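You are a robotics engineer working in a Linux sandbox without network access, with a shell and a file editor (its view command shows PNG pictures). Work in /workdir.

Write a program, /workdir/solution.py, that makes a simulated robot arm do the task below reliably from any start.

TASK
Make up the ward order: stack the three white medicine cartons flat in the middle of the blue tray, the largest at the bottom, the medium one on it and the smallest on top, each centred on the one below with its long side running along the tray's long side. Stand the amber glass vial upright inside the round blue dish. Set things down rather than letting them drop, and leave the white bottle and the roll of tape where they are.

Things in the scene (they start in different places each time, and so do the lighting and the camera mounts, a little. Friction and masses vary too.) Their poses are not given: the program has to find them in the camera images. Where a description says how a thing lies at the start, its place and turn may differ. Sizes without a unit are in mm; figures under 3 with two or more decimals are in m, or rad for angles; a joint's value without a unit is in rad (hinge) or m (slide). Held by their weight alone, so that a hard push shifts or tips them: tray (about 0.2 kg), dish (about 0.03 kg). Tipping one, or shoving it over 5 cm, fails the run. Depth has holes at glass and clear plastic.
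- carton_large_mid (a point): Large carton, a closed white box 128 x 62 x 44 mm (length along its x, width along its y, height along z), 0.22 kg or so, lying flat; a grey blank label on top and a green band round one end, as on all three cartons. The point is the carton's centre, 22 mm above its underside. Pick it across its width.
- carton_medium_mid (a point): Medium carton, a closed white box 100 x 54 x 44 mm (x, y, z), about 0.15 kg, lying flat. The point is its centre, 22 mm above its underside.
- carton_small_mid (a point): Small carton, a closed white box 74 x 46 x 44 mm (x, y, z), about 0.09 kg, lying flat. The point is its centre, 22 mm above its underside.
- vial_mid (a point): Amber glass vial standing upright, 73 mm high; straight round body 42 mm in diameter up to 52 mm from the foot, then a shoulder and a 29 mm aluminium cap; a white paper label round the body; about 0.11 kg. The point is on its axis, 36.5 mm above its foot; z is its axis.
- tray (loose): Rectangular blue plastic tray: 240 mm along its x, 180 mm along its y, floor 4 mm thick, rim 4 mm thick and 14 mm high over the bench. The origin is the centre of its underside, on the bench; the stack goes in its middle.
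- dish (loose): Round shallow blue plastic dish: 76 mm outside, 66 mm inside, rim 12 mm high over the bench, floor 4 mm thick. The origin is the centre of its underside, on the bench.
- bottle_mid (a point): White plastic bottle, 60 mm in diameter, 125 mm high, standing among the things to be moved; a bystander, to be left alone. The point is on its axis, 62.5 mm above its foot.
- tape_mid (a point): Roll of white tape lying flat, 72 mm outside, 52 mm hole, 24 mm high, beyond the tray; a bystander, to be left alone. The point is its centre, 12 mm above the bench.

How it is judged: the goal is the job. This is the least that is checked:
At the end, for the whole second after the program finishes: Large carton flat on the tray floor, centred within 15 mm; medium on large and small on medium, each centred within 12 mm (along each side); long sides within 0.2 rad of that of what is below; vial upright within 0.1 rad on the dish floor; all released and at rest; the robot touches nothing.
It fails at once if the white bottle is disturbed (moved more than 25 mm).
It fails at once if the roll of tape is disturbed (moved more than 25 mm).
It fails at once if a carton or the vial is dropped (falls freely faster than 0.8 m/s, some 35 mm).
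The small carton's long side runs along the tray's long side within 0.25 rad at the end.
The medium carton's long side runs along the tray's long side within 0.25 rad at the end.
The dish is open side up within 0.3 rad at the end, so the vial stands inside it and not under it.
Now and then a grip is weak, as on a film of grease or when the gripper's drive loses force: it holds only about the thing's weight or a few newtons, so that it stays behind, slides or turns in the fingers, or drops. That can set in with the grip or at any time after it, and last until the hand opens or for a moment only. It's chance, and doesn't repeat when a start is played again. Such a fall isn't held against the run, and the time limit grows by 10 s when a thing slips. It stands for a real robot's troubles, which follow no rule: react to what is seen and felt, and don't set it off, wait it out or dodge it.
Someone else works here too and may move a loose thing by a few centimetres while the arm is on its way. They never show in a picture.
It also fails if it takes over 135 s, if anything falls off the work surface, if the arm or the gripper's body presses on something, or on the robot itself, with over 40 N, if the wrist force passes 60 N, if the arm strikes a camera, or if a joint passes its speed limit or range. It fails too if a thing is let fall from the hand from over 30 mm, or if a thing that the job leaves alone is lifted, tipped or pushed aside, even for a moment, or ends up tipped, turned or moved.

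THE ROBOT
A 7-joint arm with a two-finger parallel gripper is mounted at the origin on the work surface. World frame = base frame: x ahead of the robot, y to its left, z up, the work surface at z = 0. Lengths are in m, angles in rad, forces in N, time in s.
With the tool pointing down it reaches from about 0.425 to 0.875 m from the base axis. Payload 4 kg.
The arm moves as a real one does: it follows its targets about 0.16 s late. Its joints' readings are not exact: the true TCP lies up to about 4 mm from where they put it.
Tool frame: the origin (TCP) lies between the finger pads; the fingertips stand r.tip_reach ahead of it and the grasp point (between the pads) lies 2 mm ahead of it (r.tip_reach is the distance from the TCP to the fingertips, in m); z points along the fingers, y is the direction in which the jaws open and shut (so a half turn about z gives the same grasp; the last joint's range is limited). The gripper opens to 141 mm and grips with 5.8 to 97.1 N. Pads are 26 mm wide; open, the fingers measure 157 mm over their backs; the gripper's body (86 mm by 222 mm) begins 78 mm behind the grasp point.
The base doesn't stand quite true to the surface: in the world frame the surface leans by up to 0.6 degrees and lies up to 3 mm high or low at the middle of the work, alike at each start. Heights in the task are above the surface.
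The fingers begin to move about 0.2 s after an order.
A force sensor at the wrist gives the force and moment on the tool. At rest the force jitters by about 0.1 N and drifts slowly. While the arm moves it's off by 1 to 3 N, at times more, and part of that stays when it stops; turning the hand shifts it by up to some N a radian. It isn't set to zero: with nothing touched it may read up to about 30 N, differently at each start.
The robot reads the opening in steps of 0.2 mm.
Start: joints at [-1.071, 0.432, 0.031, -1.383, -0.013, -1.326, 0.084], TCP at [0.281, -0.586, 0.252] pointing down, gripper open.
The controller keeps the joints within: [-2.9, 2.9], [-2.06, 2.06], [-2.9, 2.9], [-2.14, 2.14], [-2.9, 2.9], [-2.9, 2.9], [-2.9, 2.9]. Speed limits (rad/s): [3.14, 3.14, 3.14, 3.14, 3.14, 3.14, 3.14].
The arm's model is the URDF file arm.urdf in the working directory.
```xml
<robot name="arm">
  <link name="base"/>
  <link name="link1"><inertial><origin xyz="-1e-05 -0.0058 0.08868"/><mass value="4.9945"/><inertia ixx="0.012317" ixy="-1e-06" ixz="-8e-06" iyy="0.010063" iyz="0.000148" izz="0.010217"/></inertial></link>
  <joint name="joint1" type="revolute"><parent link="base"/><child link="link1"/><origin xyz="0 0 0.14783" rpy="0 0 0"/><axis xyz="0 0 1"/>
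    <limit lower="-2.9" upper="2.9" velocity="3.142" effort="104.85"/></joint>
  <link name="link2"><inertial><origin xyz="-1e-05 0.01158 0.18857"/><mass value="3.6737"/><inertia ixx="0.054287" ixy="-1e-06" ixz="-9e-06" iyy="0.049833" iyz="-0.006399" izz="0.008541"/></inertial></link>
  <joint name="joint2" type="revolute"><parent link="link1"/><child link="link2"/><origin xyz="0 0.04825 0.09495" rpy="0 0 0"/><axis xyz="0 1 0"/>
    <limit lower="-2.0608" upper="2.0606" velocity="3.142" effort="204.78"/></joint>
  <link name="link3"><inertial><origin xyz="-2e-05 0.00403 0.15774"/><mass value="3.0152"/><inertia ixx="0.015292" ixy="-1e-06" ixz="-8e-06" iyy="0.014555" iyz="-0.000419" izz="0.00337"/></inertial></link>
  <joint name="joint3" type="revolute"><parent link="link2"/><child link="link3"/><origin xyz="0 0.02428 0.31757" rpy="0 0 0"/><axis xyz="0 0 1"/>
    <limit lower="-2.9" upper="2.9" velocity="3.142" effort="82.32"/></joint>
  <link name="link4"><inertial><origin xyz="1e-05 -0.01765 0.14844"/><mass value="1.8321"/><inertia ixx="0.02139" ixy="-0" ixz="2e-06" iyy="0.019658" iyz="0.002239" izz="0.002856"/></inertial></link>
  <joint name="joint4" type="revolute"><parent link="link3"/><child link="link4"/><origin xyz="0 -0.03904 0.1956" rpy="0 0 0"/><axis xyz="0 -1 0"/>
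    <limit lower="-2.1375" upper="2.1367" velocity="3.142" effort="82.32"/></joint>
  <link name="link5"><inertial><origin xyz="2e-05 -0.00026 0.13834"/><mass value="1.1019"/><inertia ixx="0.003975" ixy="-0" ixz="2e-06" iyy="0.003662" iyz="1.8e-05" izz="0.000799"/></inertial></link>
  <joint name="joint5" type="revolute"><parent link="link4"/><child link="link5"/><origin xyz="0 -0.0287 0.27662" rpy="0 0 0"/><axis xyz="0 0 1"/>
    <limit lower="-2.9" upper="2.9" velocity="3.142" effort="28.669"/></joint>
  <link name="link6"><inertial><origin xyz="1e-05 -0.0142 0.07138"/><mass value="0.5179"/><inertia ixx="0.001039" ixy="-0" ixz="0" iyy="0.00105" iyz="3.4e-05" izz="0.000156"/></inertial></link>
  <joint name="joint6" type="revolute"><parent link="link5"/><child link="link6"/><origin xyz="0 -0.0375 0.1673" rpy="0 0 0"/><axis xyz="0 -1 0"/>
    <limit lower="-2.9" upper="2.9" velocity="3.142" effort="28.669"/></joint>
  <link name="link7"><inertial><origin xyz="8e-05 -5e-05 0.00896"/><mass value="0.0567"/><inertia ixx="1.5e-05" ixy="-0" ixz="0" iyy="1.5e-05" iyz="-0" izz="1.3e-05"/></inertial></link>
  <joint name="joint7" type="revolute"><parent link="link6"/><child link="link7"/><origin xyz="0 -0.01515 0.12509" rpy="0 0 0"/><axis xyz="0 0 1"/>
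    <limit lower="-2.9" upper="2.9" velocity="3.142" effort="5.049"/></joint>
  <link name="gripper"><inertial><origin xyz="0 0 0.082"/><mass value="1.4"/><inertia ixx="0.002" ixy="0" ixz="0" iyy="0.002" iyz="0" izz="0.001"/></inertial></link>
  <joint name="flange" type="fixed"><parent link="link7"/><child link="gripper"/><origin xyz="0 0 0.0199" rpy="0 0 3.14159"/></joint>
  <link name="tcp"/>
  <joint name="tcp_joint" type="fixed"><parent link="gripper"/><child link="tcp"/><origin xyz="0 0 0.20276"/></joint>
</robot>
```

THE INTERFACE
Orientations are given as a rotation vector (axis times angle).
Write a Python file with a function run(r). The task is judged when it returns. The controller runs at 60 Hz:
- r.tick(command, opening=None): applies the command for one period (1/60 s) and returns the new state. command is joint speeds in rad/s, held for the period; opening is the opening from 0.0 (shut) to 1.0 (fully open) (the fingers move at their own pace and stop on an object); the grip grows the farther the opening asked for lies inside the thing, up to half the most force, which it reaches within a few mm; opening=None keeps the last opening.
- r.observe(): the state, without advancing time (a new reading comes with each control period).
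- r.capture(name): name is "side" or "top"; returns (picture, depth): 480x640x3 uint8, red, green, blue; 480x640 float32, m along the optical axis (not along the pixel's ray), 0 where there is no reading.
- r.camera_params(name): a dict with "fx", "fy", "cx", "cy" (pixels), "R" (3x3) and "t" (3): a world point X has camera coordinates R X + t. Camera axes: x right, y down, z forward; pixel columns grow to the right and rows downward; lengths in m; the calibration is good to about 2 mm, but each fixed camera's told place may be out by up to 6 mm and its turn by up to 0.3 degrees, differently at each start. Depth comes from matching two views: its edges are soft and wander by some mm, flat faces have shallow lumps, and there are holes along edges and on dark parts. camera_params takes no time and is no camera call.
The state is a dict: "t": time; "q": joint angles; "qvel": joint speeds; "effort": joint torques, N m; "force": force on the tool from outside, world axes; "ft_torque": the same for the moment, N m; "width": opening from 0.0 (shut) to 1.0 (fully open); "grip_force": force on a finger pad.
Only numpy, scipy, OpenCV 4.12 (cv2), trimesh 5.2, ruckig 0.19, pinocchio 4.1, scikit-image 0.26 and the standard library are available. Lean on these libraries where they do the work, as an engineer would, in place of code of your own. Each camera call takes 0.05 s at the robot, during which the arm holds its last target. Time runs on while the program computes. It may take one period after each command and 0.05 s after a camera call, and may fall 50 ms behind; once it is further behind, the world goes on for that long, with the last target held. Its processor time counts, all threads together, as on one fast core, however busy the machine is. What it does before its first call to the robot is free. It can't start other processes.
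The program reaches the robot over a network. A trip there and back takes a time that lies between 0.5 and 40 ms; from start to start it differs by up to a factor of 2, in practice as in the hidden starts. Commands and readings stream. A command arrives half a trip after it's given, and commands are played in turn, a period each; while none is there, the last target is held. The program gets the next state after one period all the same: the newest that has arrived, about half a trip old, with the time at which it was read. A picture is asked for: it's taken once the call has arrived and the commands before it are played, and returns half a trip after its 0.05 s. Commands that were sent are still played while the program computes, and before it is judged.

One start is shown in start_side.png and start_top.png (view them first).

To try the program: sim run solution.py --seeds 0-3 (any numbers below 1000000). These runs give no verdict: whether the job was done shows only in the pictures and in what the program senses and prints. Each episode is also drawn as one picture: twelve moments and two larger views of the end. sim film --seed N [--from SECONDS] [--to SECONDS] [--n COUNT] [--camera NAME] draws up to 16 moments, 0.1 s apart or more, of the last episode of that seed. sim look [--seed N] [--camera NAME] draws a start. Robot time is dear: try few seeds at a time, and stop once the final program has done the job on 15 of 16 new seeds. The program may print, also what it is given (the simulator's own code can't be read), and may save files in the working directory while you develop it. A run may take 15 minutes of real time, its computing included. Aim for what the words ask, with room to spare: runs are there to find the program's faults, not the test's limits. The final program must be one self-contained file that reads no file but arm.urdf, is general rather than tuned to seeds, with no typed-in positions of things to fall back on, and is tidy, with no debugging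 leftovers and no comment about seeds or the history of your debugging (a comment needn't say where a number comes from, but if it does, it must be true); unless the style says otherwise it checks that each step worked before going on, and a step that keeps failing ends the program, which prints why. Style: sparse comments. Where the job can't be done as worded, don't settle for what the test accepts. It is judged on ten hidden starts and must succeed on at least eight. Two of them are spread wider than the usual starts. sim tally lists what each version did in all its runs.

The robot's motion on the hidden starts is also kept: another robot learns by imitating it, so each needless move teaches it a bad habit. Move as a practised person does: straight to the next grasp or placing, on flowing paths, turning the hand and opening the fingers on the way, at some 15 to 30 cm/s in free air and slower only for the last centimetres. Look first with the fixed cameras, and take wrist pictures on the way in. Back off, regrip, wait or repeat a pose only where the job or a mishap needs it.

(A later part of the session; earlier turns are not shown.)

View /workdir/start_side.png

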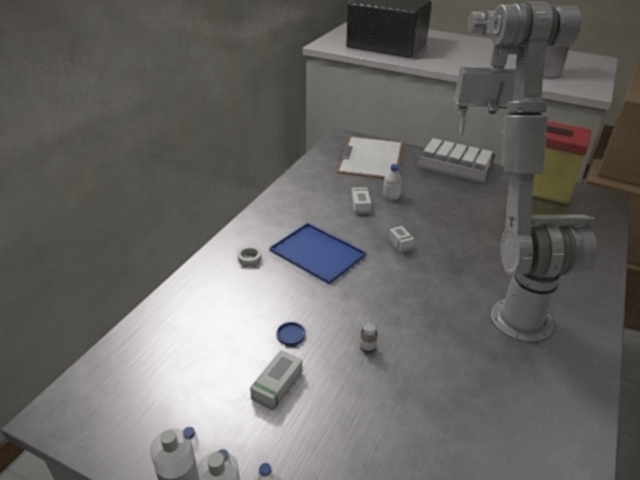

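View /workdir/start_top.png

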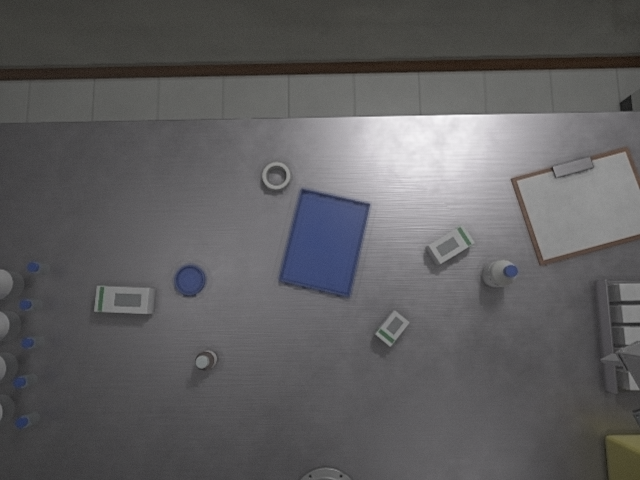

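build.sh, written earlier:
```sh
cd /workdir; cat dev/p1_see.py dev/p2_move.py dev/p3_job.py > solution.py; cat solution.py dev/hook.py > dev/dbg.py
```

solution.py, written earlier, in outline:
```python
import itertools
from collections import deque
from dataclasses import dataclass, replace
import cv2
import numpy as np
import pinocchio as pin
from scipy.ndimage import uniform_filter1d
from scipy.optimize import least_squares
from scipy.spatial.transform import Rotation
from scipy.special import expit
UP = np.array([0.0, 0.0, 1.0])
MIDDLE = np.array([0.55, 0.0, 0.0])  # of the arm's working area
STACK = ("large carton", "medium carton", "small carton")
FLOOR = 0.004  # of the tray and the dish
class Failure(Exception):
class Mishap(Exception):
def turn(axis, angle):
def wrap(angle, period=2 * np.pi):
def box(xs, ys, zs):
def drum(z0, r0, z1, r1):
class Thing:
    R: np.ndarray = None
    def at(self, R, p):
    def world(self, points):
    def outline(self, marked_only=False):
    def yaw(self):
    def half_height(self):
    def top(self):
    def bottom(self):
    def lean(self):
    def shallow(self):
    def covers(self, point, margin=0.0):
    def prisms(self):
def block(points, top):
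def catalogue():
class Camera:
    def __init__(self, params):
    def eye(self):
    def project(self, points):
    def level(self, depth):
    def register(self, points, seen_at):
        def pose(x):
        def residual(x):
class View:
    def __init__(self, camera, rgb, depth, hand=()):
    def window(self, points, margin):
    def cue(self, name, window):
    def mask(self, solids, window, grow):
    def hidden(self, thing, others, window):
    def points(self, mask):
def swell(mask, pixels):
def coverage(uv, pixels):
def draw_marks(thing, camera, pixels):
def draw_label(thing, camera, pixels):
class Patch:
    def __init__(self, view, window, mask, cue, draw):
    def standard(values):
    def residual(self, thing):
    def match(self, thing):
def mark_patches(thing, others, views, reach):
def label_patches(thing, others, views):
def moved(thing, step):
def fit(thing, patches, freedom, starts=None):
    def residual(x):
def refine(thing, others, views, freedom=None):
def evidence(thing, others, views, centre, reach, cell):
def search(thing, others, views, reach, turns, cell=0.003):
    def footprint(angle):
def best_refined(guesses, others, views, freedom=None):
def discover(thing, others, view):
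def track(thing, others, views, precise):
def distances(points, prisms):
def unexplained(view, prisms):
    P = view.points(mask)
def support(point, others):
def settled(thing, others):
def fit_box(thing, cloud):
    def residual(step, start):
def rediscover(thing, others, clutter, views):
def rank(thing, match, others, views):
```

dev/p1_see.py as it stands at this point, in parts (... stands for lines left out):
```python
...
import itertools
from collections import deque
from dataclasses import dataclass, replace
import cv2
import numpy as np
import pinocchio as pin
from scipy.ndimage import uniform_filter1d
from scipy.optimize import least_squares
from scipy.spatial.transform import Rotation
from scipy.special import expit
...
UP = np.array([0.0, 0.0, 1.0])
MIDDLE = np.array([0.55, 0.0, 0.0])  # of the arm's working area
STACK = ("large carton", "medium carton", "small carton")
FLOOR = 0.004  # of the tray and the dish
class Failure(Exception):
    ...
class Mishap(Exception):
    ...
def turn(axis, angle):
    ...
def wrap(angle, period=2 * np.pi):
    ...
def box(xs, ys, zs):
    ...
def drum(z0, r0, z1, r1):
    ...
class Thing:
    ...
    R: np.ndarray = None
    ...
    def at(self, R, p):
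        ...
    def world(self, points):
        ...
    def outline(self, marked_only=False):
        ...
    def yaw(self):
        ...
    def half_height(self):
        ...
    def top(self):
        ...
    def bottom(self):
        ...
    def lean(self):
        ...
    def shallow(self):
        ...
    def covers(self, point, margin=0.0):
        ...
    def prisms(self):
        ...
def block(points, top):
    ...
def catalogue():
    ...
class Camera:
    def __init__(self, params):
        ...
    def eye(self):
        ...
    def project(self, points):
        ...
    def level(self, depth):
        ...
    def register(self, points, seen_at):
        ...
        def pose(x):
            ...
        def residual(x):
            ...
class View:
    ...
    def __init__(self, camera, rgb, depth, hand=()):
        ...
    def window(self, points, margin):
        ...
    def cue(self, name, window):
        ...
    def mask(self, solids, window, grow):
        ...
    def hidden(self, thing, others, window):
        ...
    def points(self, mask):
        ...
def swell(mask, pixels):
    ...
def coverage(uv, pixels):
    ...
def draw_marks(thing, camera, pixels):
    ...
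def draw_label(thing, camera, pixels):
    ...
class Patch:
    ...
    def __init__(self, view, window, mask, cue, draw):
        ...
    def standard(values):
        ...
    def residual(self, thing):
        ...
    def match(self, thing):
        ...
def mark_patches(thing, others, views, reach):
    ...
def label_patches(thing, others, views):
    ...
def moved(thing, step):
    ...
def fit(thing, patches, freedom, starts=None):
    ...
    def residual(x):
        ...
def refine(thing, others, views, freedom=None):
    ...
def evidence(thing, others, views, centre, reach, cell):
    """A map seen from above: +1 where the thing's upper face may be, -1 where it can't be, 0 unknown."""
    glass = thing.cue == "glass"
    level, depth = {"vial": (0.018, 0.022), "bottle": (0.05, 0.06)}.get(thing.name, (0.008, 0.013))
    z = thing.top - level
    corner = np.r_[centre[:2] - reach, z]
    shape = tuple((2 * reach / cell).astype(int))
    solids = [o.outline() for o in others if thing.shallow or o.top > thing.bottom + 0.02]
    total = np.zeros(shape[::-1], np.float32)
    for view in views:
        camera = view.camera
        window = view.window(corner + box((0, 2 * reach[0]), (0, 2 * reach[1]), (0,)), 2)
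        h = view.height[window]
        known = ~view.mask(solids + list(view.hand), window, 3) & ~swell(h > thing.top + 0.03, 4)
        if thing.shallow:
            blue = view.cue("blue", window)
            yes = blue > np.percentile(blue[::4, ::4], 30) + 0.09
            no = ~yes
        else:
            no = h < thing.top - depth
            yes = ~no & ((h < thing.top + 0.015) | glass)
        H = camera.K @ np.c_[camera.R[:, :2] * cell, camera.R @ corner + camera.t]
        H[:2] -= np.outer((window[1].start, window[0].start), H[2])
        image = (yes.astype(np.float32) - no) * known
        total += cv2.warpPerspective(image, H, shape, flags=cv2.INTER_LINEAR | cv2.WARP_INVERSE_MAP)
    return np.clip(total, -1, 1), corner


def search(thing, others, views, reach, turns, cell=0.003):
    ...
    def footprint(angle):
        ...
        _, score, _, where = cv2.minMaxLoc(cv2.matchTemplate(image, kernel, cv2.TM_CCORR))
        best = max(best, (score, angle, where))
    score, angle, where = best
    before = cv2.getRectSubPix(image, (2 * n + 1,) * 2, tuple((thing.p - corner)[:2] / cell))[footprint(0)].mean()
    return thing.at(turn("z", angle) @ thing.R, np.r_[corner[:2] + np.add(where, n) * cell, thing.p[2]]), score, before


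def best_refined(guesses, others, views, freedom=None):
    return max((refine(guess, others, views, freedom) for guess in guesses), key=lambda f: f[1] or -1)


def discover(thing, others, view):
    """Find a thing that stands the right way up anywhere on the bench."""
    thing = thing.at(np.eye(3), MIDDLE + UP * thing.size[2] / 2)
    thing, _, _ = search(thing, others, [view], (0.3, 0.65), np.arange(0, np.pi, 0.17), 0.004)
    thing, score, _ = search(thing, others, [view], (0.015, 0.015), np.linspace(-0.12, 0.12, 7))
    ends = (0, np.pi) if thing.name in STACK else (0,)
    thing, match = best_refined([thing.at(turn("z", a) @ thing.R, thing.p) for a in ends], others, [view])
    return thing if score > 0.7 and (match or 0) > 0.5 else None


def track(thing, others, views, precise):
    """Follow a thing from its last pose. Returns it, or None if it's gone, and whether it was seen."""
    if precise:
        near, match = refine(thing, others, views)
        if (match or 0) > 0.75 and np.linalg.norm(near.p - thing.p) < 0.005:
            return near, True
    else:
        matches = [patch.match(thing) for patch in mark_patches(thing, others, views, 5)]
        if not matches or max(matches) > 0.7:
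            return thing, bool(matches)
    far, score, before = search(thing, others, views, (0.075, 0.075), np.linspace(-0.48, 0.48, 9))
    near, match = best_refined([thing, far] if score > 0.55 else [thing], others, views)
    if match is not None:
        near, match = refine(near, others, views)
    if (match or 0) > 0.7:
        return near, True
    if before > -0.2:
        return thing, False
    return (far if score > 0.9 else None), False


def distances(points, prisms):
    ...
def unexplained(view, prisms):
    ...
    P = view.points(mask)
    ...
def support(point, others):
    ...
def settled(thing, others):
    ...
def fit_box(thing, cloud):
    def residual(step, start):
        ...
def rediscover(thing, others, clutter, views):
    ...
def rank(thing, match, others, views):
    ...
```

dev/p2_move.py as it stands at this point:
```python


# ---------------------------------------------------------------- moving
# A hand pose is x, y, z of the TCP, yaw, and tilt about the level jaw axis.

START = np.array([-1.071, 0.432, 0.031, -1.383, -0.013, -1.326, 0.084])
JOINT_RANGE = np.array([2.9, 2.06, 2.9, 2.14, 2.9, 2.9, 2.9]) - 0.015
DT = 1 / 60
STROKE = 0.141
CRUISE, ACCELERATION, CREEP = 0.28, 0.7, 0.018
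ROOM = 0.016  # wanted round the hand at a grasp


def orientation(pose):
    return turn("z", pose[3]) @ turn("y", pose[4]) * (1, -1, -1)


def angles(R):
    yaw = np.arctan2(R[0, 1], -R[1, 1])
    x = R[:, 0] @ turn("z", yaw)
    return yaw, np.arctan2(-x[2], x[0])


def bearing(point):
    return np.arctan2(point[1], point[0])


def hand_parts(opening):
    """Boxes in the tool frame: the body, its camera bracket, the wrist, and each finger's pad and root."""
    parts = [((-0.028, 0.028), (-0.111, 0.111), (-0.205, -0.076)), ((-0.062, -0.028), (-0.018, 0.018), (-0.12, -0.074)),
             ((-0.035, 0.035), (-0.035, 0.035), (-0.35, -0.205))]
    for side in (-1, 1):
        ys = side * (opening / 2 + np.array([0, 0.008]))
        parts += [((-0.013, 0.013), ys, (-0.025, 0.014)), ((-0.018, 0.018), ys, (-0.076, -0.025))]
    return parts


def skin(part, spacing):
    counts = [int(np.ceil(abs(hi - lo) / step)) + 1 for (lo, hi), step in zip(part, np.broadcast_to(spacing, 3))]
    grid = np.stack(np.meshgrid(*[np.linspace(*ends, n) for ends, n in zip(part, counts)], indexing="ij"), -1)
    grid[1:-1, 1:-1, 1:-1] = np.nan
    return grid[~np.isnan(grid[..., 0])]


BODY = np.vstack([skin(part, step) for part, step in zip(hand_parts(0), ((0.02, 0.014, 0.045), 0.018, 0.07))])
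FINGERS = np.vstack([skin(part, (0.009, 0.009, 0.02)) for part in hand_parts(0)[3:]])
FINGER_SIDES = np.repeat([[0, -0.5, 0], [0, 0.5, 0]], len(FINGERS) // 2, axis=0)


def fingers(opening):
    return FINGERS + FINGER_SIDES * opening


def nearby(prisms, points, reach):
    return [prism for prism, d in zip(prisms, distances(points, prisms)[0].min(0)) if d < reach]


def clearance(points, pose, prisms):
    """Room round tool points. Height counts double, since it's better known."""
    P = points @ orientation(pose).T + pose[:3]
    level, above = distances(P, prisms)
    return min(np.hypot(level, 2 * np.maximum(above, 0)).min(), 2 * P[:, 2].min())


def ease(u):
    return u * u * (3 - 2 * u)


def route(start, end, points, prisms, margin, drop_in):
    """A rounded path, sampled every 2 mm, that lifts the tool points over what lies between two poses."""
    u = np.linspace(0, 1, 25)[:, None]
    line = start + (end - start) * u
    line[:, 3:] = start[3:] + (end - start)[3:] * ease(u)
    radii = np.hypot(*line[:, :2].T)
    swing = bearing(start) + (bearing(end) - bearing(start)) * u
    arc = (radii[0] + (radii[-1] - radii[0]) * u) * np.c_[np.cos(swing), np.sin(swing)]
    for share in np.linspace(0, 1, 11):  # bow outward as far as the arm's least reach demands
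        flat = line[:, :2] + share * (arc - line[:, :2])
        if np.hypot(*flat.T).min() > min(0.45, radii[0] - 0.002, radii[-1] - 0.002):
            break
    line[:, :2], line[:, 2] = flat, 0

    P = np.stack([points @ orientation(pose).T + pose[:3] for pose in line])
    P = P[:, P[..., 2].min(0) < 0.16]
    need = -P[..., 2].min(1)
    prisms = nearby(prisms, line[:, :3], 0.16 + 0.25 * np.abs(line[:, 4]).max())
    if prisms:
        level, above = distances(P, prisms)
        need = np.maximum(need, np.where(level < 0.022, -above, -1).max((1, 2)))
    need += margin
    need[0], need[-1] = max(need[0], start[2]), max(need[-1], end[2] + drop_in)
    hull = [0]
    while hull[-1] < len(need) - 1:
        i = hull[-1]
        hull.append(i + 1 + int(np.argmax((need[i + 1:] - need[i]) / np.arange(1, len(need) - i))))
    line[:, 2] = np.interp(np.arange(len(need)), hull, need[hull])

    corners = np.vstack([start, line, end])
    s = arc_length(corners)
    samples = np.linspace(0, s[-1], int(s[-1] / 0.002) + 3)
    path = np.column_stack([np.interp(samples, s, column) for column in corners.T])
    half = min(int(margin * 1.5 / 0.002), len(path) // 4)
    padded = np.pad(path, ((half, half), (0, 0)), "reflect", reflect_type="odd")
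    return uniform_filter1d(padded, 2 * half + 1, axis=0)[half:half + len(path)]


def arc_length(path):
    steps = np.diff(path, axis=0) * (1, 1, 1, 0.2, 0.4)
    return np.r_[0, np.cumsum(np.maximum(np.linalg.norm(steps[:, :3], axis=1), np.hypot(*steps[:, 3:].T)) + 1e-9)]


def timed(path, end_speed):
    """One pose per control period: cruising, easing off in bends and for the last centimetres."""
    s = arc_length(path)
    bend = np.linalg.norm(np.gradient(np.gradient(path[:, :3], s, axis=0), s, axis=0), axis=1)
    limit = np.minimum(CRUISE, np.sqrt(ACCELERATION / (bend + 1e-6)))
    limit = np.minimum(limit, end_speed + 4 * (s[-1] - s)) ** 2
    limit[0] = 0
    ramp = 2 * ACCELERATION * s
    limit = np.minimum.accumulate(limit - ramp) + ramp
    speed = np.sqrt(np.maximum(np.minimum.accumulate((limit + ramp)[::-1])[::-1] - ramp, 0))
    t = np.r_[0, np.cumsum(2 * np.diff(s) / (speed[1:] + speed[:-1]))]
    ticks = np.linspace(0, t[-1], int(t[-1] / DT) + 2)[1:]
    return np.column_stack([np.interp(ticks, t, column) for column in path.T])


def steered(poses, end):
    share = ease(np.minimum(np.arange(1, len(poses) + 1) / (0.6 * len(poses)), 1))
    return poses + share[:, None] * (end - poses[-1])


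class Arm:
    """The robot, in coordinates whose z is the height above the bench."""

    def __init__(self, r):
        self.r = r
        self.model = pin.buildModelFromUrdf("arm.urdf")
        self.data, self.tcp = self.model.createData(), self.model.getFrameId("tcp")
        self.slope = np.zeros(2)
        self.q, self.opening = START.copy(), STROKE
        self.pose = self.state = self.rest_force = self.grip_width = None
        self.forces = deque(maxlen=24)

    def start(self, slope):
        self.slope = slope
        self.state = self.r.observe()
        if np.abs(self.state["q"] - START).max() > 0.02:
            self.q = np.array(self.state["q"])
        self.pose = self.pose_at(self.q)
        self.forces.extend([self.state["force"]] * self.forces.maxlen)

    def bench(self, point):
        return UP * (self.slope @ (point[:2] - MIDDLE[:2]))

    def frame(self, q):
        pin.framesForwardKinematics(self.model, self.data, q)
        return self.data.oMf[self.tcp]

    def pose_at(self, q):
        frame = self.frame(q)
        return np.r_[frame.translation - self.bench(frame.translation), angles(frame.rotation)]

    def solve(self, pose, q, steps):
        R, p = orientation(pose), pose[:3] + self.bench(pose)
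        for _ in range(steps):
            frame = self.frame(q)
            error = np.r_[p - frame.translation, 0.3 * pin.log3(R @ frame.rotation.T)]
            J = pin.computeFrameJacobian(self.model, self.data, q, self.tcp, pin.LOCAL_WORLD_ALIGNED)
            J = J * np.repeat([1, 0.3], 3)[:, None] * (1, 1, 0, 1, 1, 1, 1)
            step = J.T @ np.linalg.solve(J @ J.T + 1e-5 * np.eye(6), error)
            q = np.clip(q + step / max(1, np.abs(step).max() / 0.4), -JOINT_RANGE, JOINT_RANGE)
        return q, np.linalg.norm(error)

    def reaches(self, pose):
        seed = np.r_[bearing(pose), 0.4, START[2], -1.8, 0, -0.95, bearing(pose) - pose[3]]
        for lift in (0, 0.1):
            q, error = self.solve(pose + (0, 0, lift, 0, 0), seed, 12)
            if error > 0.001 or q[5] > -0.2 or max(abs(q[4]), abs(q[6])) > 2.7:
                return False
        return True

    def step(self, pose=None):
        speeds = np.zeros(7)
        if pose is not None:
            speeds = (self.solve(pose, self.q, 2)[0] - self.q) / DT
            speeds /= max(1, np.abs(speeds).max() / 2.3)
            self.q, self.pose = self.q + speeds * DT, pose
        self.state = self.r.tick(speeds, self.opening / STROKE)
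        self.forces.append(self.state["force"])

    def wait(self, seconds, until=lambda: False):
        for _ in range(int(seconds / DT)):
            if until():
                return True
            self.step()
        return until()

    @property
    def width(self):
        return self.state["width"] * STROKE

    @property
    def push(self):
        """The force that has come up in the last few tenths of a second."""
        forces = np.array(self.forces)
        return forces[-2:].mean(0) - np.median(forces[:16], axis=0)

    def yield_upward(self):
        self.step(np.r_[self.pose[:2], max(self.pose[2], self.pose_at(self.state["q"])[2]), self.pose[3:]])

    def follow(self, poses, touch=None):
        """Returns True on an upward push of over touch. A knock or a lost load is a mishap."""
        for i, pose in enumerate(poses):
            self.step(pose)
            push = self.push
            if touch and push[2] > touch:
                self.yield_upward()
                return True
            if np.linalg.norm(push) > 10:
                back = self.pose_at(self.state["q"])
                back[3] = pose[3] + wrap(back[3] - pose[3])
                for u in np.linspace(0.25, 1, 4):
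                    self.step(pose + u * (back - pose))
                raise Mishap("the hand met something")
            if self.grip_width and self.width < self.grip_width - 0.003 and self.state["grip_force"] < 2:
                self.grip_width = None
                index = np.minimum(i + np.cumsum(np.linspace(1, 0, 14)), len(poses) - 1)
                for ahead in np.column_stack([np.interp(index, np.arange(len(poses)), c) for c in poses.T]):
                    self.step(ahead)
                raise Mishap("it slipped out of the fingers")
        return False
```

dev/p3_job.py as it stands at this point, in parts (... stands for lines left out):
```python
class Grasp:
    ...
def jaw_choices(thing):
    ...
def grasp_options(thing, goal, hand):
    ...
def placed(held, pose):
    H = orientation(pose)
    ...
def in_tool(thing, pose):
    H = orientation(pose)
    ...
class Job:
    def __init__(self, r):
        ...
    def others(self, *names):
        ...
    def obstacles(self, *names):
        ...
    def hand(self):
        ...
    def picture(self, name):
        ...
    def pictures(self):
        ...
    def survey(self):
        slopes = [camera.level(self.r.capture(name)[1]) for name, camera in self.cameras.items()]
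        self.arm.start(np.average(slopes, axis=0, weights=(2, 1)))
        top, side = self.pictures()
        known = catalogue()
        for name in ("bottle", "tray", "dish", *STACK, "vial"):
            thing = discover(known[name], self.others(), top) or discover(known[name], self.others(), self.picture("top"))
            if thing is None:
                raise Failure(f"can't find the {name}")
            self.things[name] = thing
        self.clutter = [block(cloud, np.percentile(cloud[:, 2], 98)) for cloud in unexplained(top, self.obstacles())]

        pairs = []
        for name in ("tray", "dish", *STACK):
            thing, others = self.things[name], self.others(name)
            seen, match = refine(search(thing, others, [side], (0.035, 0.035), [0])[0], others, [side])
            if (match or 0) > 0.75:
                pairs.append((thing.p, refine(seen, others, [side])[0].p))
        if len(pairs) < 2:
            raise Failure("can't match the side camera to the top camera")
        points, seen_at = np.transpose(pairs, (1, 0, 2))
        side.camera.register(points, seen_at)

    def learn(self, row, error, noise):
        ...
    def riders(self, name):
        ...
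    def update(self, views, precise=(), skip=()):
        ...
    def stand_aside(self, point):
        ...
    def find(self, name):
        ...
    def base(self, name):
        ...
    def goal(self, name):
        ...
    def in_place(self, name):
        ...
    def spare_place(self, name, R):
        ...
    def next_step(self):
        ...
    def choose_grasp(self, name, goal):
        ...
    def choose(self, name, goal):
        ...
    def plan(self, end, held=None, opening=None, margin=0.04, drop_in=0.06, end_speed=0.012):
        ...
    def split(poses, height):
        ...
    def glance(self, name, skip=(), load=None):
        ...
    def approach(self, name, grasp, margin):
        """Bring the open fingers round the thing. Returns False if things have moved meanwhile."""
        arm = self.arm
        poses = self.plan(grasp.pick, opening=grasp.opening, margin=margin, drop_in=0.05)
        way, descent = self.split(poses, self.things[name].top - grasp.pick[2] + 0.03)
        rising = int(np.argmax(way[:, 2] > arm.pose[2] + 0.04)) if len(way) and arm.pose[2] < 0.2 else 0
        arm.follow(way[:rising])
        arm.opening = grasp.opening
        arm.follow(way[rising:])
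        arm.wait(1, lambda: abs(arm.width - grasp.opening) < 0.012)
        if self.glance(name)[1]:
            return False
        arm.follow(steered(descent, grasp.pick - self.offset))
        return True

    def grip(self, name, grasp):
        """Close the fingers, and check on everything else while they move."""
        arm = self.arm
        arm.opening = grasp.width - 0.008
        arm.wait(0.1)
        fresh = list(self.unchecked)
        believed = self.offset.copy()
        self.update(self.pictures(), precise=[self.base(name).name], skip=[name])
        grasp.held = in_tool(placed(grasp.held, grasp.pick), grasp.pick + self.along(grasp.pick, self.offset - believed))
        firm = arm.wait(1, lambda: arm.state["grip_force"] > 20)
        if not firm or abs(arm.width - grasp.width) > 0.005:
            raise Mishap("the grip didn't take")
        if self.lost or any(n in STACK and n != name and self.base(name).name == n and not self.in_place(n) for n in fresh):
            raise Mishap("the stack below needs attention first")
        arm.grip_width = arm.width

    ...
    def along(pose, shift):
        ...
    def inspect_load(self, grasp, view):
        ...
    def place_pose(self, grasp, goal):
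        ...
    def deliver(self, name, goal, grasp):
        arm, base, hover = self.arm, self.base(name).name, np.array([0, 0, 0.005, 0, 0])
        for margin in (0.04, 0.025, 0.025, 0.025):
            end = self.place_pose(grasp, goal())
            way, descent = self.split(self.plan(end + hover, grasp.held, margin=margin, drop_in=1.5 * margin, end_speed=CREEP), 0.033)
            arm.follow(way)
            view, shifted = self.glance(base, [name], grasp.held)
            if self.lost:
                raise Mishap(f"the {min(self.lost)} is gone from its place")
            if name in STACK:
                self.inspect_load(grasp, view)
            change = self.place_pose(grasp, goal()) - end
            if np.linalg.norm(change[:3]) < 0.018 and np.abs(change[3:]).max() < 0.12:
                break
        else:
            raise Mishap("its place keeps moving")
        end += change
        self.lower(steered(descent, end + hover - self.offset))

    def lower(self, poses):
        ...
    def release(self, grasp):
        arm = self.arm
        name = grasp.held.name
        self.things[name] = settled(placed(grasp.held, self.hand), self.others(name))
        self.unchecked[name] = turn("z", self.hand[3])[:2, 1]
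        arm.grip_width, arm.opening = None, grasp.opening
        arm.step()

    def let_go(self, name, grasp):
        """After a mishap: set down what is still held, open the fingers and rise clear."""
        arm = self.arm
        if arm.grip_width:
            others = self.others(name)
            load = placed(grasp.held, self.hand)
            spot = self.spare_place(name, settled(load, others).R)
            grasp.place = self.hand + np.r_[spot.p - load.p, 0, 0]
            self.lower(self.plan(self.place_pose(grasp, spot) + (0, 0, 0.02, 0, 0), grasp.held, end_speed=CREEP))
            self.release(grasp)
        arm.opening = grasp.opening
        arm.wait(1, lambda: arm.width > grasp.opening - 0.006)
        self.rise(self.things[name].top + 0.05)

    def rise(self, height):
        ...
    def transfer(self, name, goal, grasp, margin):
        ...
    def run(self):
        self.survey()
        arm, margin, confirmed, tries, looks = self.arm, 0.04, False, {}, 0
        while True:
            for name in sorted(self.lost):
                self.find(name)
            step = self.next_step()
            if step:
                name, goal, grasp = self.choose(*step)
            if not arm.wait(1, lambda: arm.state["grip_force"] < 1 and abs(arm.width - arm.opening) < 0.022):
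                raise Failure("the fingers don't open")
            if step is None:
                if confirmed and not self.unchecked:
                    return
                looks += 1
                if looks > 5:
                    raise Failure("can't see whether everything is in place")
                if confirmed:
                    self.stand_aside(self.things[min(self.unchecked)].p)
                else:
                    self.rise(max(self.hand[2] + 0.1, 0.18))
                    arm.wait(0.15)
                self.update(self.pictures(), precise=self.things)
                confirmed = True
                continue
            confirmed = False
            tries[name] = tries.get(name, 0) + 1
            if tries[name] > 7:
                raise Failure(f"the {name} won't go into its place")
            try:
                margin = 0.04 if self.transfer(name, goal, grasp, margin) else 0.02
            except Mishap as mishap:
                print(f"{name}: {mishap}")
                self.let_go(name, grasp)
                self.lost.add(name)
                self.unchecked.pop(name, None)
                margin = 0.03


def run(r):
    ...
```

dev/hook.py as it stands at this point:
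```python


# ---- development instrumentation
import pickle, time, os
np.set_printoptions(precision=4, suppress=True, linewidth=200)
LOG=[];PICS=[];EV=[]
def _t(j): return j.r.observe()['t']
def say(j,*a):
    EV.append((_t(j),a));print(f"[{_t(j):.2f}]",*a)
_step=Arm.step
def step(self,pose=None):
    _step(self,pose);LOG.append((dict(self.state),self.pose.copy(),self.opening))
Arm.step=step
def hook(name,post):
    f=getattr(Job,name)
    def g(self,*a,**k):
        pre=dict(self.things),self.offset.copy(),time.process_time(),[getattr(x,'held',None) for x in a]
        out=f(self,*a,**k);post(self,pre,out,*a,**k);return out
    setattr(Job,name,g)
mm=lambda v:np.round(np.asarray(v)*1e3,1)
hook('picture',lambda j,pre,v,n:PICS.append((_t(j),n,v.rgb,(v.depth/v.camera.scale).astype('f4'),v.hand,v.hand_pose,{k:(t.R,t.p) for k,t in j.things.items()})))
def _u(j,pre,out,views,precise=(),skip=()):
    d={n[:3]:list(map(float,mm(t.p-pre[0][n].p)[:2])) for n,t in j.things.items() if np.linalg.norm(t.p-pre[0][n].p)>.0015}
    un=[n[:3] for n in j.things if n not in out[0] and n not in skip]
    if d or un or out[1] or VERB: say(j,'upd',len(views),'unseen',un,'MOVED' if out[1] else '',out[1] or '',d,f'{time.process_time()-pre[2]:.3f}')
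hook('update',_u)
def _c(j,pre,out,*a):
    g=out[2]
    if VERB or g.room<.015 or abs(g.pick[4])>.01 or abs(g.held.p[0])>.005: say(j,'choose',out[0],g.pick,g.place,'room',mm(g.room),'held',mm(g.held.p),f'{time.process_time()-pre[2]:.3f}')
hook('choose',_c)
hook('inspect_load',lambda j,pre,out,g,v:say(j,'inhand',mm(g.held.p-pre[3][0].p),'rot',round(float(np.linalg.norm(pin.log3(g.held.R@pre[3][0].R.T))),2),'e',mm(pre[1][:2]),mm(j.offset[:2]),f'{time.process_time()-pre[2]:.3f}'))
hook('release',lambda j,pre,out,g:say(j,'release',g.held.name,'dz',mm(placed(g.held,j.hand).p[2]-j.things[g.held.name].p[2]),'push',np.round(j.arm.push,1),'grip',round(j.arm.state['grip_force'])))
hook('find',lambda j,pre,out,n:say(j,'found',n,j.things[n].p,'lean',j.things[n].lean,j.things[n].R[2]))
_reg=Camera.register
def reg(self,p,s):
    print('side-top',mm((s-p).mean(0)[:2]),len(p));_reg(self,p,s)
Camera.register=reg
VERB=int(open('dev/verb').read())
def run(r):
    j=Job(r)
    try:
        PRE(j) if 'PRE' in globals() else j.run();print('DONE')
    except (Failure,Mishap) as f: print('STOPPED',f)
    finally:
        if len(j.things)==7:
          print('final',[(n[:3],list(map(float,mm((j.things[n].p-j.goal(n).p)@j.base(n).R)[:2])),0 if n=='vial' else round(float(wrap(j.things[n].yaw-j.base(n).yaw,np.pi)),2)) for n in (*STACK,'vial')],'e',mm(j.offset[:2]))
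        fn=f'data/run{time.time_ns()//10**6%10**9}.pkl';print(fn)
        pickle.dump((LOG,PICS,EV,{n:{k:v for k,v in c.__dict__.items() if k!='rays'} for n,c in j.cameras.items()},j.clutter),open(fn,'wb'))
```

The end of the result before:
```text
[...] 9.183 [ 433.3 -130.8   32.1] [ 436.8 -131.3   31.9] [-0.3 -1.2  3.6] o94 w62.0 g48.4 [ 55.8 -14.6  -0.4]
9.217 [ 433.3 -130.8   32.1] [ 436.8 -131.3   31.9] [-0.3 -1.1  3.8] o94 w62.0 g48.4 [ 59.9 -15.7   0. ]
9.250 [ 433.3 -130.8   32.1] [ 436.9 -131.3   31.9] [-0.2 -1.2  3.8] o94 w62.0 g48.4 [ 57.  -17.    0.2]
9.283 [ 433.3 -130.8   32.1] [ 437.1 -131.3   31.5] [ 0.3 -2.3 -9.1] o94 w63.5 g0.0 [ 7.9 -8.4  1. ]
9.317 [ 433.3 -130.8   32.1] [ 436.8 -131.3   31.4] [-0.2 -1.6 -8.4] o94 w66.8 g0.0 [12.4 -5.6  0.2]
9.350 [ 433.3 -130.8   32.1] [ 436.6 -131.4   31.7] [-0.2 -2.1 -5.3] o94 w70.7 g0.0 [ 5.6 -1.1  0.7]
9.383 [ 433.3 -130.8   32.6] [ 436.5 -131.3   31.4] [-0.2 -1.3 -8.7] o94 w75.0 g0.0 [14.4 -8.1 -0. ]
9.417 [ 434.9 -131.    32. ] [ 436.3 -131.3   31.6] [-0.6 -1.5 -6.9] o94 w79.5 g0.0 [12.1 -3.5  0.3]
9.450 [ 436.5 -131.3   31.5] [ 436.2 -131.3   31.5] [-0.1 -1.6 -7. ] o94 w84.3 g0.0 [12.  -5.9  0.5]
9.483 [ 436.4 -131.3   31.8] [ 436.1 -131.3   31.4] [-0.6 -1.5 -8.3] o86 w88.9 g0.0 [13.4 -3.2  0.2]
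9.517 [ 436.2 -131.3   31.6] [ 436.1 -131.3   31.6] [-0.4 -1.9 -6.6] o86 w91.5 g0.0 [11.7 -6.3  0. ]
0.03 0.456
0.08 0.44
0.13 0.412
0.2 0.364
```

```bash
cd /workdir; python3 -c "
from solution import *
np.set_printoptions(precision=2,suppress=True)
a=Arm(None)
for q3 in (-1.2,-.9,-.6,-.3,0.03,.3,.6,.9,1.2):
  q=np.array([0,.5,0,-1.8,0,-.9,0.])
  for k in np.linspace(0,1,10): q[2]=q3*k;q,e=a.solve(np.array([.55,0,.026,0,0]),q,10)
  for r in np.arange(.55,.3,-.002):
    q,e=a.solve(np.array([r,0,.026,0,0]),q,6)
    if q[3]<-2.105:break
  print(q3,round(r,3),q)
"
```

```text
-1.2 0.366 [ 0.94  0.86 -1.2  -2.11  1.03 -0.97 -0.85]
-0.9 0.384 [ 0.82  0.6  -0.9  -2.11  0.7  -0.76 -0.54]
-0.6 0.408 [ 0.61  0.47 -0.6  -2.11  0.41 -0.68 -0.27]
-0.3 0.434 [ 0.36  0.4  -0.3  -2.11  0.19 -0.66 -0.07]
0.03 0.464 [ 0.08  0.36  0.03 -2.11 -0.02 -0.67  0.12]
0.3 0.488 [-0.15  0.36  0.3  -2.11 -0.17 -0.69  0.26]
0.6 0.512 [-0.39  0.39  0.6  -2.11 -0.32 -0.73  0.42]
0.9 0.534 [-0.62  0.45  0.9  -2.11 -0.49 -0.8   0.59]
1.2 0.55 [-0.82  0.57  1.2  -2.12 -0.68 -0.92  0.77]
```

```bash
cd /workdir/dev; cat > ed.py <<'E'
def ed(f,*pairs):
    s=open(f).read()
    for a,b in zip(pairs[::2],pairs[1::2]):
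        assert s.count(a)==1,(s.count(a),a)
        s=s.replace(a,b)
    open(f,'w').write(s)
E
python3 - <<'E'
from ed import ed
ed('p1_see.py',
'''            yes = blue > np.percentile(blue[::4, ::4], 30) + 0.09
''','''            grey = np.percentile(blue[::4, ::4], 30)
            yes = blue > grey + max(0.07, 0.4 * (cv2.blur(blue * known, (9, 9)).max() - grey))
''',
'''    if precise:
        near, match = refine(thing, others, views)
''','''    near, match = thing, None
    if precise:
        near, match = refine(thing, others, views)
''',
'''    near, match = best_refined([thing, far] if score > 0.55 else [thing], others, views)
    if match is not None:
''','''    guesses = [] if precise else [thing]
    if score > 0.55:
        guesses.append(far)
        if thing.cue == "glass":  # its footprint is smeared along the line of sight
            sight = (far.p - views[0].camera.eye) * (1, 1, 0)
            guesses.append(far.at(far.R, far.p + 0.018 * sight))
    near, match = max([(near, match)] + [refine(guess, others, views) for guess in guesses], key=lambda f: f[1] or -1)
    if (match or 0) > 0.5:
''',
'''def best_refined(guesses, others, views, freedom=None):
    return max((refine(guess, others, views, freedom) for guess in guesses), key=lambda f: f[1] or -1)


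''','',
'''    thing, match = best_refined([thing.at(turn("z", a) @ thing.R, thing.p) for a in ends], others, [view])
''','''    fits = [refine(thing.at(turn("z", a) @ thing.R, thing.p), others, [view]) for a in ends]
    thing, match = max(fits, key=lambda f: f[1] or -1)
''')
ed('p2_move.py',
'''        if np.hypot(*flat.T).min() > min(0.45, radii[0] - 0.002, radii[-1] - 0.002):''','''        if np.hypot(*flat.T).min() > min(0.46, radii[0] - 0.002, radii[-1] - 0.002):''',
'''        self.pose = self.state = self.rest_force = self.grip_width = None
''','''        self.elbow, self.elbow_speed = START[2], 0.0
        self.pose = self.state = self.grip_width = None
''',
'''        self.forces.extend([self.state["force"]] * self.forces.maxlen)
''','''        self.zero_force()

    def zero_force(self):
        self.forces.extend([self.state["force"]] * self.forces.maxlen)
''',
'''    def reaches(self, pose):
        seed = np.r_[bearing(pose), 0.4, START[2], -1.8, 0, -0.95, bearing(pose) - pose[3]]
''','''    def elbow_for(self, pose):
        """Joint 3 swings the elbow out to let the wrist come nearer to the base."""
        wrist = pose[:3] - 0.348 * orientation(pose)[:, 2]
        return float(np.clip((np.hypot(*wrist[:2]) - 0.475) / 0.085, -1.1, self.elbow))

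    def reaches(self, pose):
        elbow = self.elbow_for(pose)
        seed = np.r_[bearing(pose) - 0.9 * elbow, 0.4, elbow, -1.8, -0.7 * elbow, -0.9, bearing(pose) - pose[3]]
''',
'''            speeds = (self.solve(pose, self.q, 2)[0] - self.q) / DT
''','''            self.elbow_speed += 0.15 * (np.clip(3 * (self.elbow - self.q[2]), -0.45, 0.45) - self.elbow_speed)
            speeds = (self.solve(pose, self.q + np.eye(7)[2] * self.elbow_speed * DT, 2)[0] - self.q) / DT
''',
'''self.pose_at(self.state["q"])[2]), self.pose[3:]])''','''self.pose_at(self.state["q"])[2] + 0.0004), self.pose[3:]])''',
'0.28, 0.7, 0.018','0.28, 0.7, 0.016',
'''    def follow(self, poses, touch=None):''','''    def open(self, opening):
        """Let go, and return as soon as the fingers are free."""
        if not self.wait(1.5, lambda: self.state["grip_force"] < 1 and self.width > opening):
            raise Failure("the fingers don't open")
        self.zero_force()

    def follow(self, poses, touch=None):''')
ed('p3_job.py',
'''        side.camera.register(points, seen_at)
''','''        side.camera.register(points, seen_at)
        self.arm.elbow = min(self.arm.elbow_for(np.r_[0.98 * o.p, 0, 0]) for o in self.others("bottle"))
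''',
'''        poses = self.plan(grasp.pick, opening''','''        arm.elbow = min(arm.elbow_for(grasp.pick), arm.elbow_for(grasp.place))
        poses = self.plan(grasp.pick, opening''',
'''            end = self.place_pose(grasp, goal())
''','''            end = self.place_pose(grasp, goal())
            arm.elbow = arm.elbow_for(end)
''',
'''        arm.follow(steered(descent, grasp.pick - self.offset))
''','''        arm.follow(descent[:-10])
        arm.opening = grasp.width - 0.008
        arm.follow(descent[-10:])
''',
'''"""Close the fingers, and check on everything else while they move."""''','''"""Check on everything else while the fingers close."""''',
'''        arm.opening = grasp.width - 0.008
        arm.wait(0.1)
''','',
'np.array([0, 0, 0.005, 0, 0])','np.array([0, 0, 0.004, 0, 0])',
'end_speed=CREEP), 0.033)','end_speed=CREEP), 0.03)',
'''        arm.grip_width, arm.opening = None, grasp.opening
        arm.step()
''','''        arm.grip_width, arm.opening = None, grasp.opening
        arm.open(grasp.width + 0.001)
''',
'''        arm.wait(1, lambda: arm.width > grasp.opening - 0.006)
''','''        arm.open(grasp.width + 0.006)
''',
'''            if step:
                name, goal, grasp = self.choose(*step)
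            if not arm.wait(1, lambda: arm.state["grip_force"] < 1 and abs(arm.width - arm.opening) < 0.022):
                raise Failure("the fingers don't open")
''','',
'''            confirmed = False
''','''            confirmed = False
            name, goal, grasp = self.choose(*step)
''')
ed('hook.py',"'push',np.round(j.arm.push,1),'grip',round(j.arm.state['grip_force'])","'peak',round(max(l[0]['force'][2] for l in LOG[-40:])-LOG[-40][0]['force'][2],1)")
E
sh build.sh; OMP_NUM_THREADS=1 python3 t1.py | tail -7; cd ..; sim run dev/dbg.py --seeds 2,11 
```

```text
bottle 16 [ 0.2 -1.7  0.  -6.2  5.3 -1.5  0.8  6.7] [1.1 2.1 0.  5.9 7.2 2.1 2.3 1.2] [ 1.9  5.5  0.  21.  15.   6.   3.   9. ]
tray 16 [ 0.1  0.5 -0.1 -0.8  1.3  0.  -0.   9.7] [ 0.7  1.   0.2  3.6 10.6  0.   0.   2.2] [ 1.1  3.   0.4  9.  21.   0.   0.  13.3]
dish 16 [-0.2  0.   0.   1.5 -4.1  0.   0.   7. ] [0.4 0.4 0.  4.  7.1 0.  0.  1.8] [ 1.1  0.9  0.   9.  18.   0.   0.   9.6]
large carton 16 [ 0.1 -0.2  0.  -1.5  3.  -1.1  0.7 17.6] [0.3 0.3 0.9 2.4 4.  1.5 1.3 3.7] [ 0.6  0.7  3.1  6.   9.   3.   3.  26.8]
medium carton 16 [ 0.  -0.2 -0.2 -3.2  0.6 -1.1  0.7 18.8] [0.4 0.5 1.1 3.3 3.7 1.8 1.7 4.4] [ 0.9  1.1  3.2  9.   9.   3.   3.  31.2]
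small carton 16 [-0.  -0.2  0.2 -1.9 -0.6 -1.3  0.8 18. ] [0.3 0.4 1.7 3.3 3.  1.5 2.  5.2] [ 0.9  1.   4.2  9.   6.   3.   3.  29.8]
vial 16 [-0.1 -1.8  0.  -6.6 14.6 -0.4  0.2 20. ] [ 2.   7.6  0.   4.5 12.7  1.   2.5  5. ] [ 6.7 30.7  0.  12.  27.   3.   3.  31.7]
seed 2: stopped at 39.50 s: the program stopped with an error, or used up its computing time (39.5 s, 0.68 s of it while the program computed)
  peaks (forces smoothed over 0.04 s; joint_speed as a share of its limit): {'wrist_N': 13.42, 'joint_speed': 0.45}; upsets: ['carton_large was moved 19 mm at 3.6 s']
  printed:
    Traceback (most recent call last):
      File "/workdir/dev/dbg.py", line 1320, in run
        pickle.dump((LOG,PICS,EV,{n:{k:v for k,v in c.__dict__.items() if k!='rays'} for n,c in j.cameras.items()},j.clutter),open(fn,'wb'))
        ~~~~~~~~~~~^^^^^^^^^^^^^^^^^^^^^^^^^^^^^^^^^^^^^^^^^^^^^^^^^^^^^^^^^^^^^^^^^^^^^^^^^^^^^^^^^^^^^^^^^^^^^^^^^^^^^^^^^^^^^^^^^^^^^^^^^
    OSError: [Errno 27] File too large
    side-top [ 2.3 11.3] 5
    [0.53] choose large carton [0.5916 0.2813 0.028  0.8352 0.    ] [ 0.4272 -0.1314  0.032  -0.2464  0.    ] room 16.0 held [0. 0. 6.] 0.008
    [4.17] upd 1 unseen [] MOVED {'large carton'} {'lar': [16.5, -9.3]} 0.094
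    [4.17] choose large carton [0.6081 0.272  0.028  0.8419 0.    ] [ 0.4272 -0.1314  0.032  -0.2464  0.    ] room 16.0 held [0. 0. 6.] 0.003
    [4.45] upd 1 unseen []   {} 0.037
    [5.32] upd 2 unseen []   {} 0.031
    [7.60] upd 1 unseen ['bot', 'sma']   {} 0.023
    [7.60] inhand [ 1.7 -0.   0. ] rot 0.0 e [0. 0.] [ 2.4 -2.1] 0.021
    [8.77] release large carton dz 0.9 peak 15.8
    [8.77] choose medium carton [ 0.3513  0.2514  0.028  -0.5524  0.    ] [ 0.4276 -0.1308  0.076  -0.2468  0.    ] room 16.0 held [0. 0. 6.] 0.004
    [10.77] upd 1 unseen ['bot', 'lar']   {} 0.061
    [11.58] upd 2 unseen []   {'lar': [-0.5, 4.8]} 0.053
    [13.72] upd 1 unseen ['bot', 'sma']   {} 0.028
    [13.72] inhand [0. 0. 0.] rot 0.0 e [5.8 0.4] [5.8 0.4] 0.000
    [14.95] release medium carton dz -0.1 peak 14.1
    [14.95] choose small carton [ 0.4452 -0.5222  0.028   0.5565  0.    ] [ 0.4271 -0.1261  0.12   -0.2525  0.    ] room 16.0 held [0. 0. 6.] 0.004
    [17.00] upd 1 unseen []   {} 0.041
    [17.81] upd 2 unseen []   {} 0.039
    small carton: it slipped out of the fingers
    [19.23] upd 2 unseen []   {} 0.016
    [19.23] found small carton [ 0.4427 -0.5178  0.022 ] lean 0.0 [0. 0. 1.]
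    [19.23] choose small carton [ 0.4427 -0.5178  0.028   0.5256  0.    ] [ 0.4283 -0.127   0.12   -0.2383  0.    ] room 16.0 held [0. 0. 6.] 0.003
    [19.76] upd 1 unseen []   {} 0.054
    [20.57] upd 2 unseen []   {} 0.041
    small carton: it slipped out of the fingers
    [24.98] upd 2 unseen []   {} 0.020
    [24.98] found small carton [ 0.4412 -0.5118  0.022 ] lean 0.0 [-0. -0.  1.]
    [24.98] choose small carton [ 0.4412 -0.5118  0.028   0.5409  0.    ] [ 0.4283 -0.1271  0.12   -0.2399 -0.    ] room 16.0 held [0. 0. 6.] 0.006
    [27.23] upd 1 unseen ['via']   {} 0.054
    [28.03] upd 2 unseen []   {} 0.033
    [30.25] upd 1 unseen ['bot']   {} 0.014
    [30.25] inhand [0. 0. 0.] rot 0.0 e [5.6 0.3] [5.6 0.3] 0.000
    [31.52] release small carton dz -0.6 peak 15.5
    [31.52] choose vial [ 0.6598 -0.2672  0.0365 -0.2618  0.    ] [ 0.4655  0.3539  0.0405 -0.2468  0.    ] room 16.0 held [0. 0. 0.] 0.008
    [33.12] upd 1 unseen []   {'sma': [3.1, -1.8]} 0.028
    [34.02] upd 2 unseen []   {} 0.030
    [37.03] upd 1 unseen []   {} 0.009
    [38.27] release vial dz 0.2 peak 9.3
    [39.50] upd 2 unseen []   {'via': [0.4, 1.8]} 0.077
    DONE
    final [('lar', [1.6, -3.9], -0.03), ('med', [-1.4, 0.7], 0.04), ('sma', [3.1, -1.0], 0.02), ('via', [0.5, 0.6], 0)] e [5.3 0. ]
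    data/run217684648.pkl
seed 11: stopped at 60.12 s: the program stopped with an error, or used up its computing time (60.12 s, 1.36 s of it while the program computed)
  peaks (forces smoothed over 0.04 s; joint_speed as a share of its limit): {'wrist_N': 13.2, 'joint_speed': 0.59}
  printed:
    Traceback (most recent call last):
      File "/workdir/dev/dbg.py", line 1320, in run
        pickle.dump((LOG,PICS,EV,{n:{k:v for k,v in c.__dict__.items() if k!='rays'} for n,c in j.cameras.items()},j.clutter),open(fn,'wb'))
        ~~~~~~~~~~~^^^^^^^^^^^^^^^^^^^^^^^^^^^^^^^^^^^^^^^^^^^^^^^^^^^^^^^^^^^^^^^^^^^^^^^^^^^^^^^^^^^^^^^^^^^^^^^^^^^^^^^^^^^^^^^^^^^^^^^^^
    OSError: [Errno 27] File too large
    side-top [12.5  2.8] 5
    [0.53] choose large carton [0.392  0.3351 0.028  0.0085 0.    ] [ 0.4571  0.0533  0.032  -0.2792  0.    ] room 16.0 held [30. -0.  6.] 0.044
    [4.54] upd 1 unseen ['bot', 'med']   {} 0.028
    [5.34] upd 2 unseen []   {} 0.025
    [7.59] upd 1 unseen ['med']   {} 0.020
    [7.59] inhand [2.7 0.  0. ] rot 0.0 e [0. 0.] [-1.9 -7.1] 0.016
    [8.79] release large carton dz 0.3 peak 16.4
    [8.79] choose medium carton [ 0.5266 -0.1961  0.028   1.0671  0.    ] [ 0.486   0.0455  0.076  -0.2824  0.    ] room 16.0 held [0. 0. 6.] 0.007
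    [10.54] upd 1 unseen []   {'lar': [0.2, 6.3]} 0.099
    [11.36] upd 2 unseen []   {} 0.039
    [13.16] upd 1 unseen []   {} 0.030
    [13.16] inhand [0. 0. 0.] rot 0.0 e [-0.3 -2.7] [-0.3 -2.7] 0.002
    [14.38] release medium carton dz 0.2 peak 10.3
    [14.38] choose small carton [ 0.4574 -0.5272  0.028   0.5261  0.    ] [ 0.4859  0.0518  0.12   -0.2793  0.    ] room 16.0 held [0. 0. 6.] 0.004
    [17.04] upd 1 unseen ['lar'] MOVED {'medium carton'} {'med': [-8.8, 3.0]} 0.092
    [17.04] choose medium carton [ 0.4771  0.0548  0.076  -0.2851  0.    ] [ 0.4859  0.0518  0.076  -0.2762  0.    ] room 16.0 held [0. 0. 6.] 0.004
    [19.42] upd 1 unseen ['lar']   {} 0.048
    [20.28] upd 2 unseen ['lar']   {} 0.057
    [21.30] upd 1 unseen [] MOVED {'large carton'} {'lar': [2.5, 10.7]} 0.116
    [21.30] inhand [0. 0. 0.] rot 0.0 e [-0.3 -2.7] [-0.3 -2.7] 0.000
    [22.52] release medium carton dz 0.3 peak 12.7
    [22.52] choose medium carton [ 0.4884  0.0625  0.076  -0.2394  0.    ] [ 0.54   -0.2     0.028  -0.2394  0.    ] room 16.0 held [0. 0. 6.] 0.004
    [23.28] upd 1 unseen ['lar']   {} 0.082
    [24.18] upd 2 unseen ['lar']   {} 0.091
    [25.83] upd 1 unseen [] MOVED {'large carton'} {'lar': [-2.3, -10.4]} 0.111
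    [25.83] inhand [0. 0. 0.] rot 0.0 e [-0.3 -2.7] [-0.3 -2.7] 0.000
    [27.02] release medium carton dz 0.6 peak 13.1
    [27.02] choose medium carton [ 0.54   -0.2     0.028  -0.2394  0.    ] [ 0.4862  0.052   0.076  -0.2754  0.    ] room 16.0 held [0. 0. 6.] 0.002
    [27.80] upd 1 unseen []   {'med': [1.4, 1.3]} 0.135
    [28.64] upd 2 unseen []   {} 0.044
    medium carton: it slipped out of the fingers
    [32.75] upd 2 unseen []   {} 0.016
    [32.75] found medium carton [ 0.5417 -0.1816  0.022 ] lean 0.0 [0. 0. 1.]
    [32.75] choose medium carton [ 0.5417 -0.1816  0.028  -0.2441  0.    ] [ 0.4859  0.052   0.076  -0.2789  0.    ] room 16.0 held [0. 0. 6.] 0.004
    [34.53] upd 1 unseen []   {} 0.078
    [35.35] upd 2 unseen []   {} 0.030
    medium carton: it slipped out of the fingers
    [39.52] upd 2 unseen []   {} 0.020
    [39.52] found medium carton [ 0.5415 -0.1653  0.022 ] lean 0.0 [ 0. -0.  1.]
    [39.52] choose medium carton [ 0.5415 -0.1653  0.028  -0.2409  0.    ] [ 0.4859  0.052   0.076  -0.2793  0.    ] room 16.0 held [0. 0. 6.] 0.006
    [41.30] upd 1 unseen []   {} 0.068
    [42.12] upd 2 unseen []   {} 0.026
    [43.65] upd 1 unseen []   {} 0.019
    [43.65] inhand [0. 0. 0.] rot 0.0 e [-0.7 -2.1] [-0.7 -2.1] 0.002
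    [44.87] release medium carton dz -0.0 peak 10.7
    [44.87] choose small carton [ 0.4574 -0.5272  0.028   0.5261  0.    ] [ 0.4859  0.052   0.12   -0.2809  0.    ] room 16.0 held [0. 0. 6.] 0.005
    [47.53] upd 1 unseen ['lar']   {} 0.050
    [48.46] upd 2 unseen ['lar']   {} 0.131
    [51.21] upd 1 unseen ['lar']   {} 0.103
    [51.21] inhand [0. 0. 0.] rot 0.0 e [-0.9 -2.2] [-0.9 -2.2] 0.000
    [52.42] release small carton dz 0.1 peak 8.7
    [52.42] choose vial [ 0.627   0.1834  0.0365 -0.2618  0.    ] [ 0.4047 -0.3137  0.0405 -0.2824  0.    ] room 16.0 held [0. 0. 0.] 0.010
    [53.76] upd 1 unseen ['lar']   {} 0.065
    [54.72] upd 2 unseen ['lar']   {} 0.086
    [57.57] upd 1 unseen ['lar']   {} 0.085
    [58.85] release vial dz -0.8 peak 14.1
    [60.12] upd 2 unseen ['dis', 'lar']   {'bot': [-0.4, -2.0]} 0.193
    DONE
    final [('lar', [1.9, -6.6], 0.01), ('med', [0.2, 0.0], -0.02), ('sma', [-0.9, -0.6], -0.01), ('via', [1.1, -1.0], 0)] e [-1.  -2.2]
    data/run217721217.pkl
seed 2 drawn, picture: /workdir/pics/film_20_2.png
seed 11 drawn, picture: /workdir/pics/film_20_11.png
2 run
```

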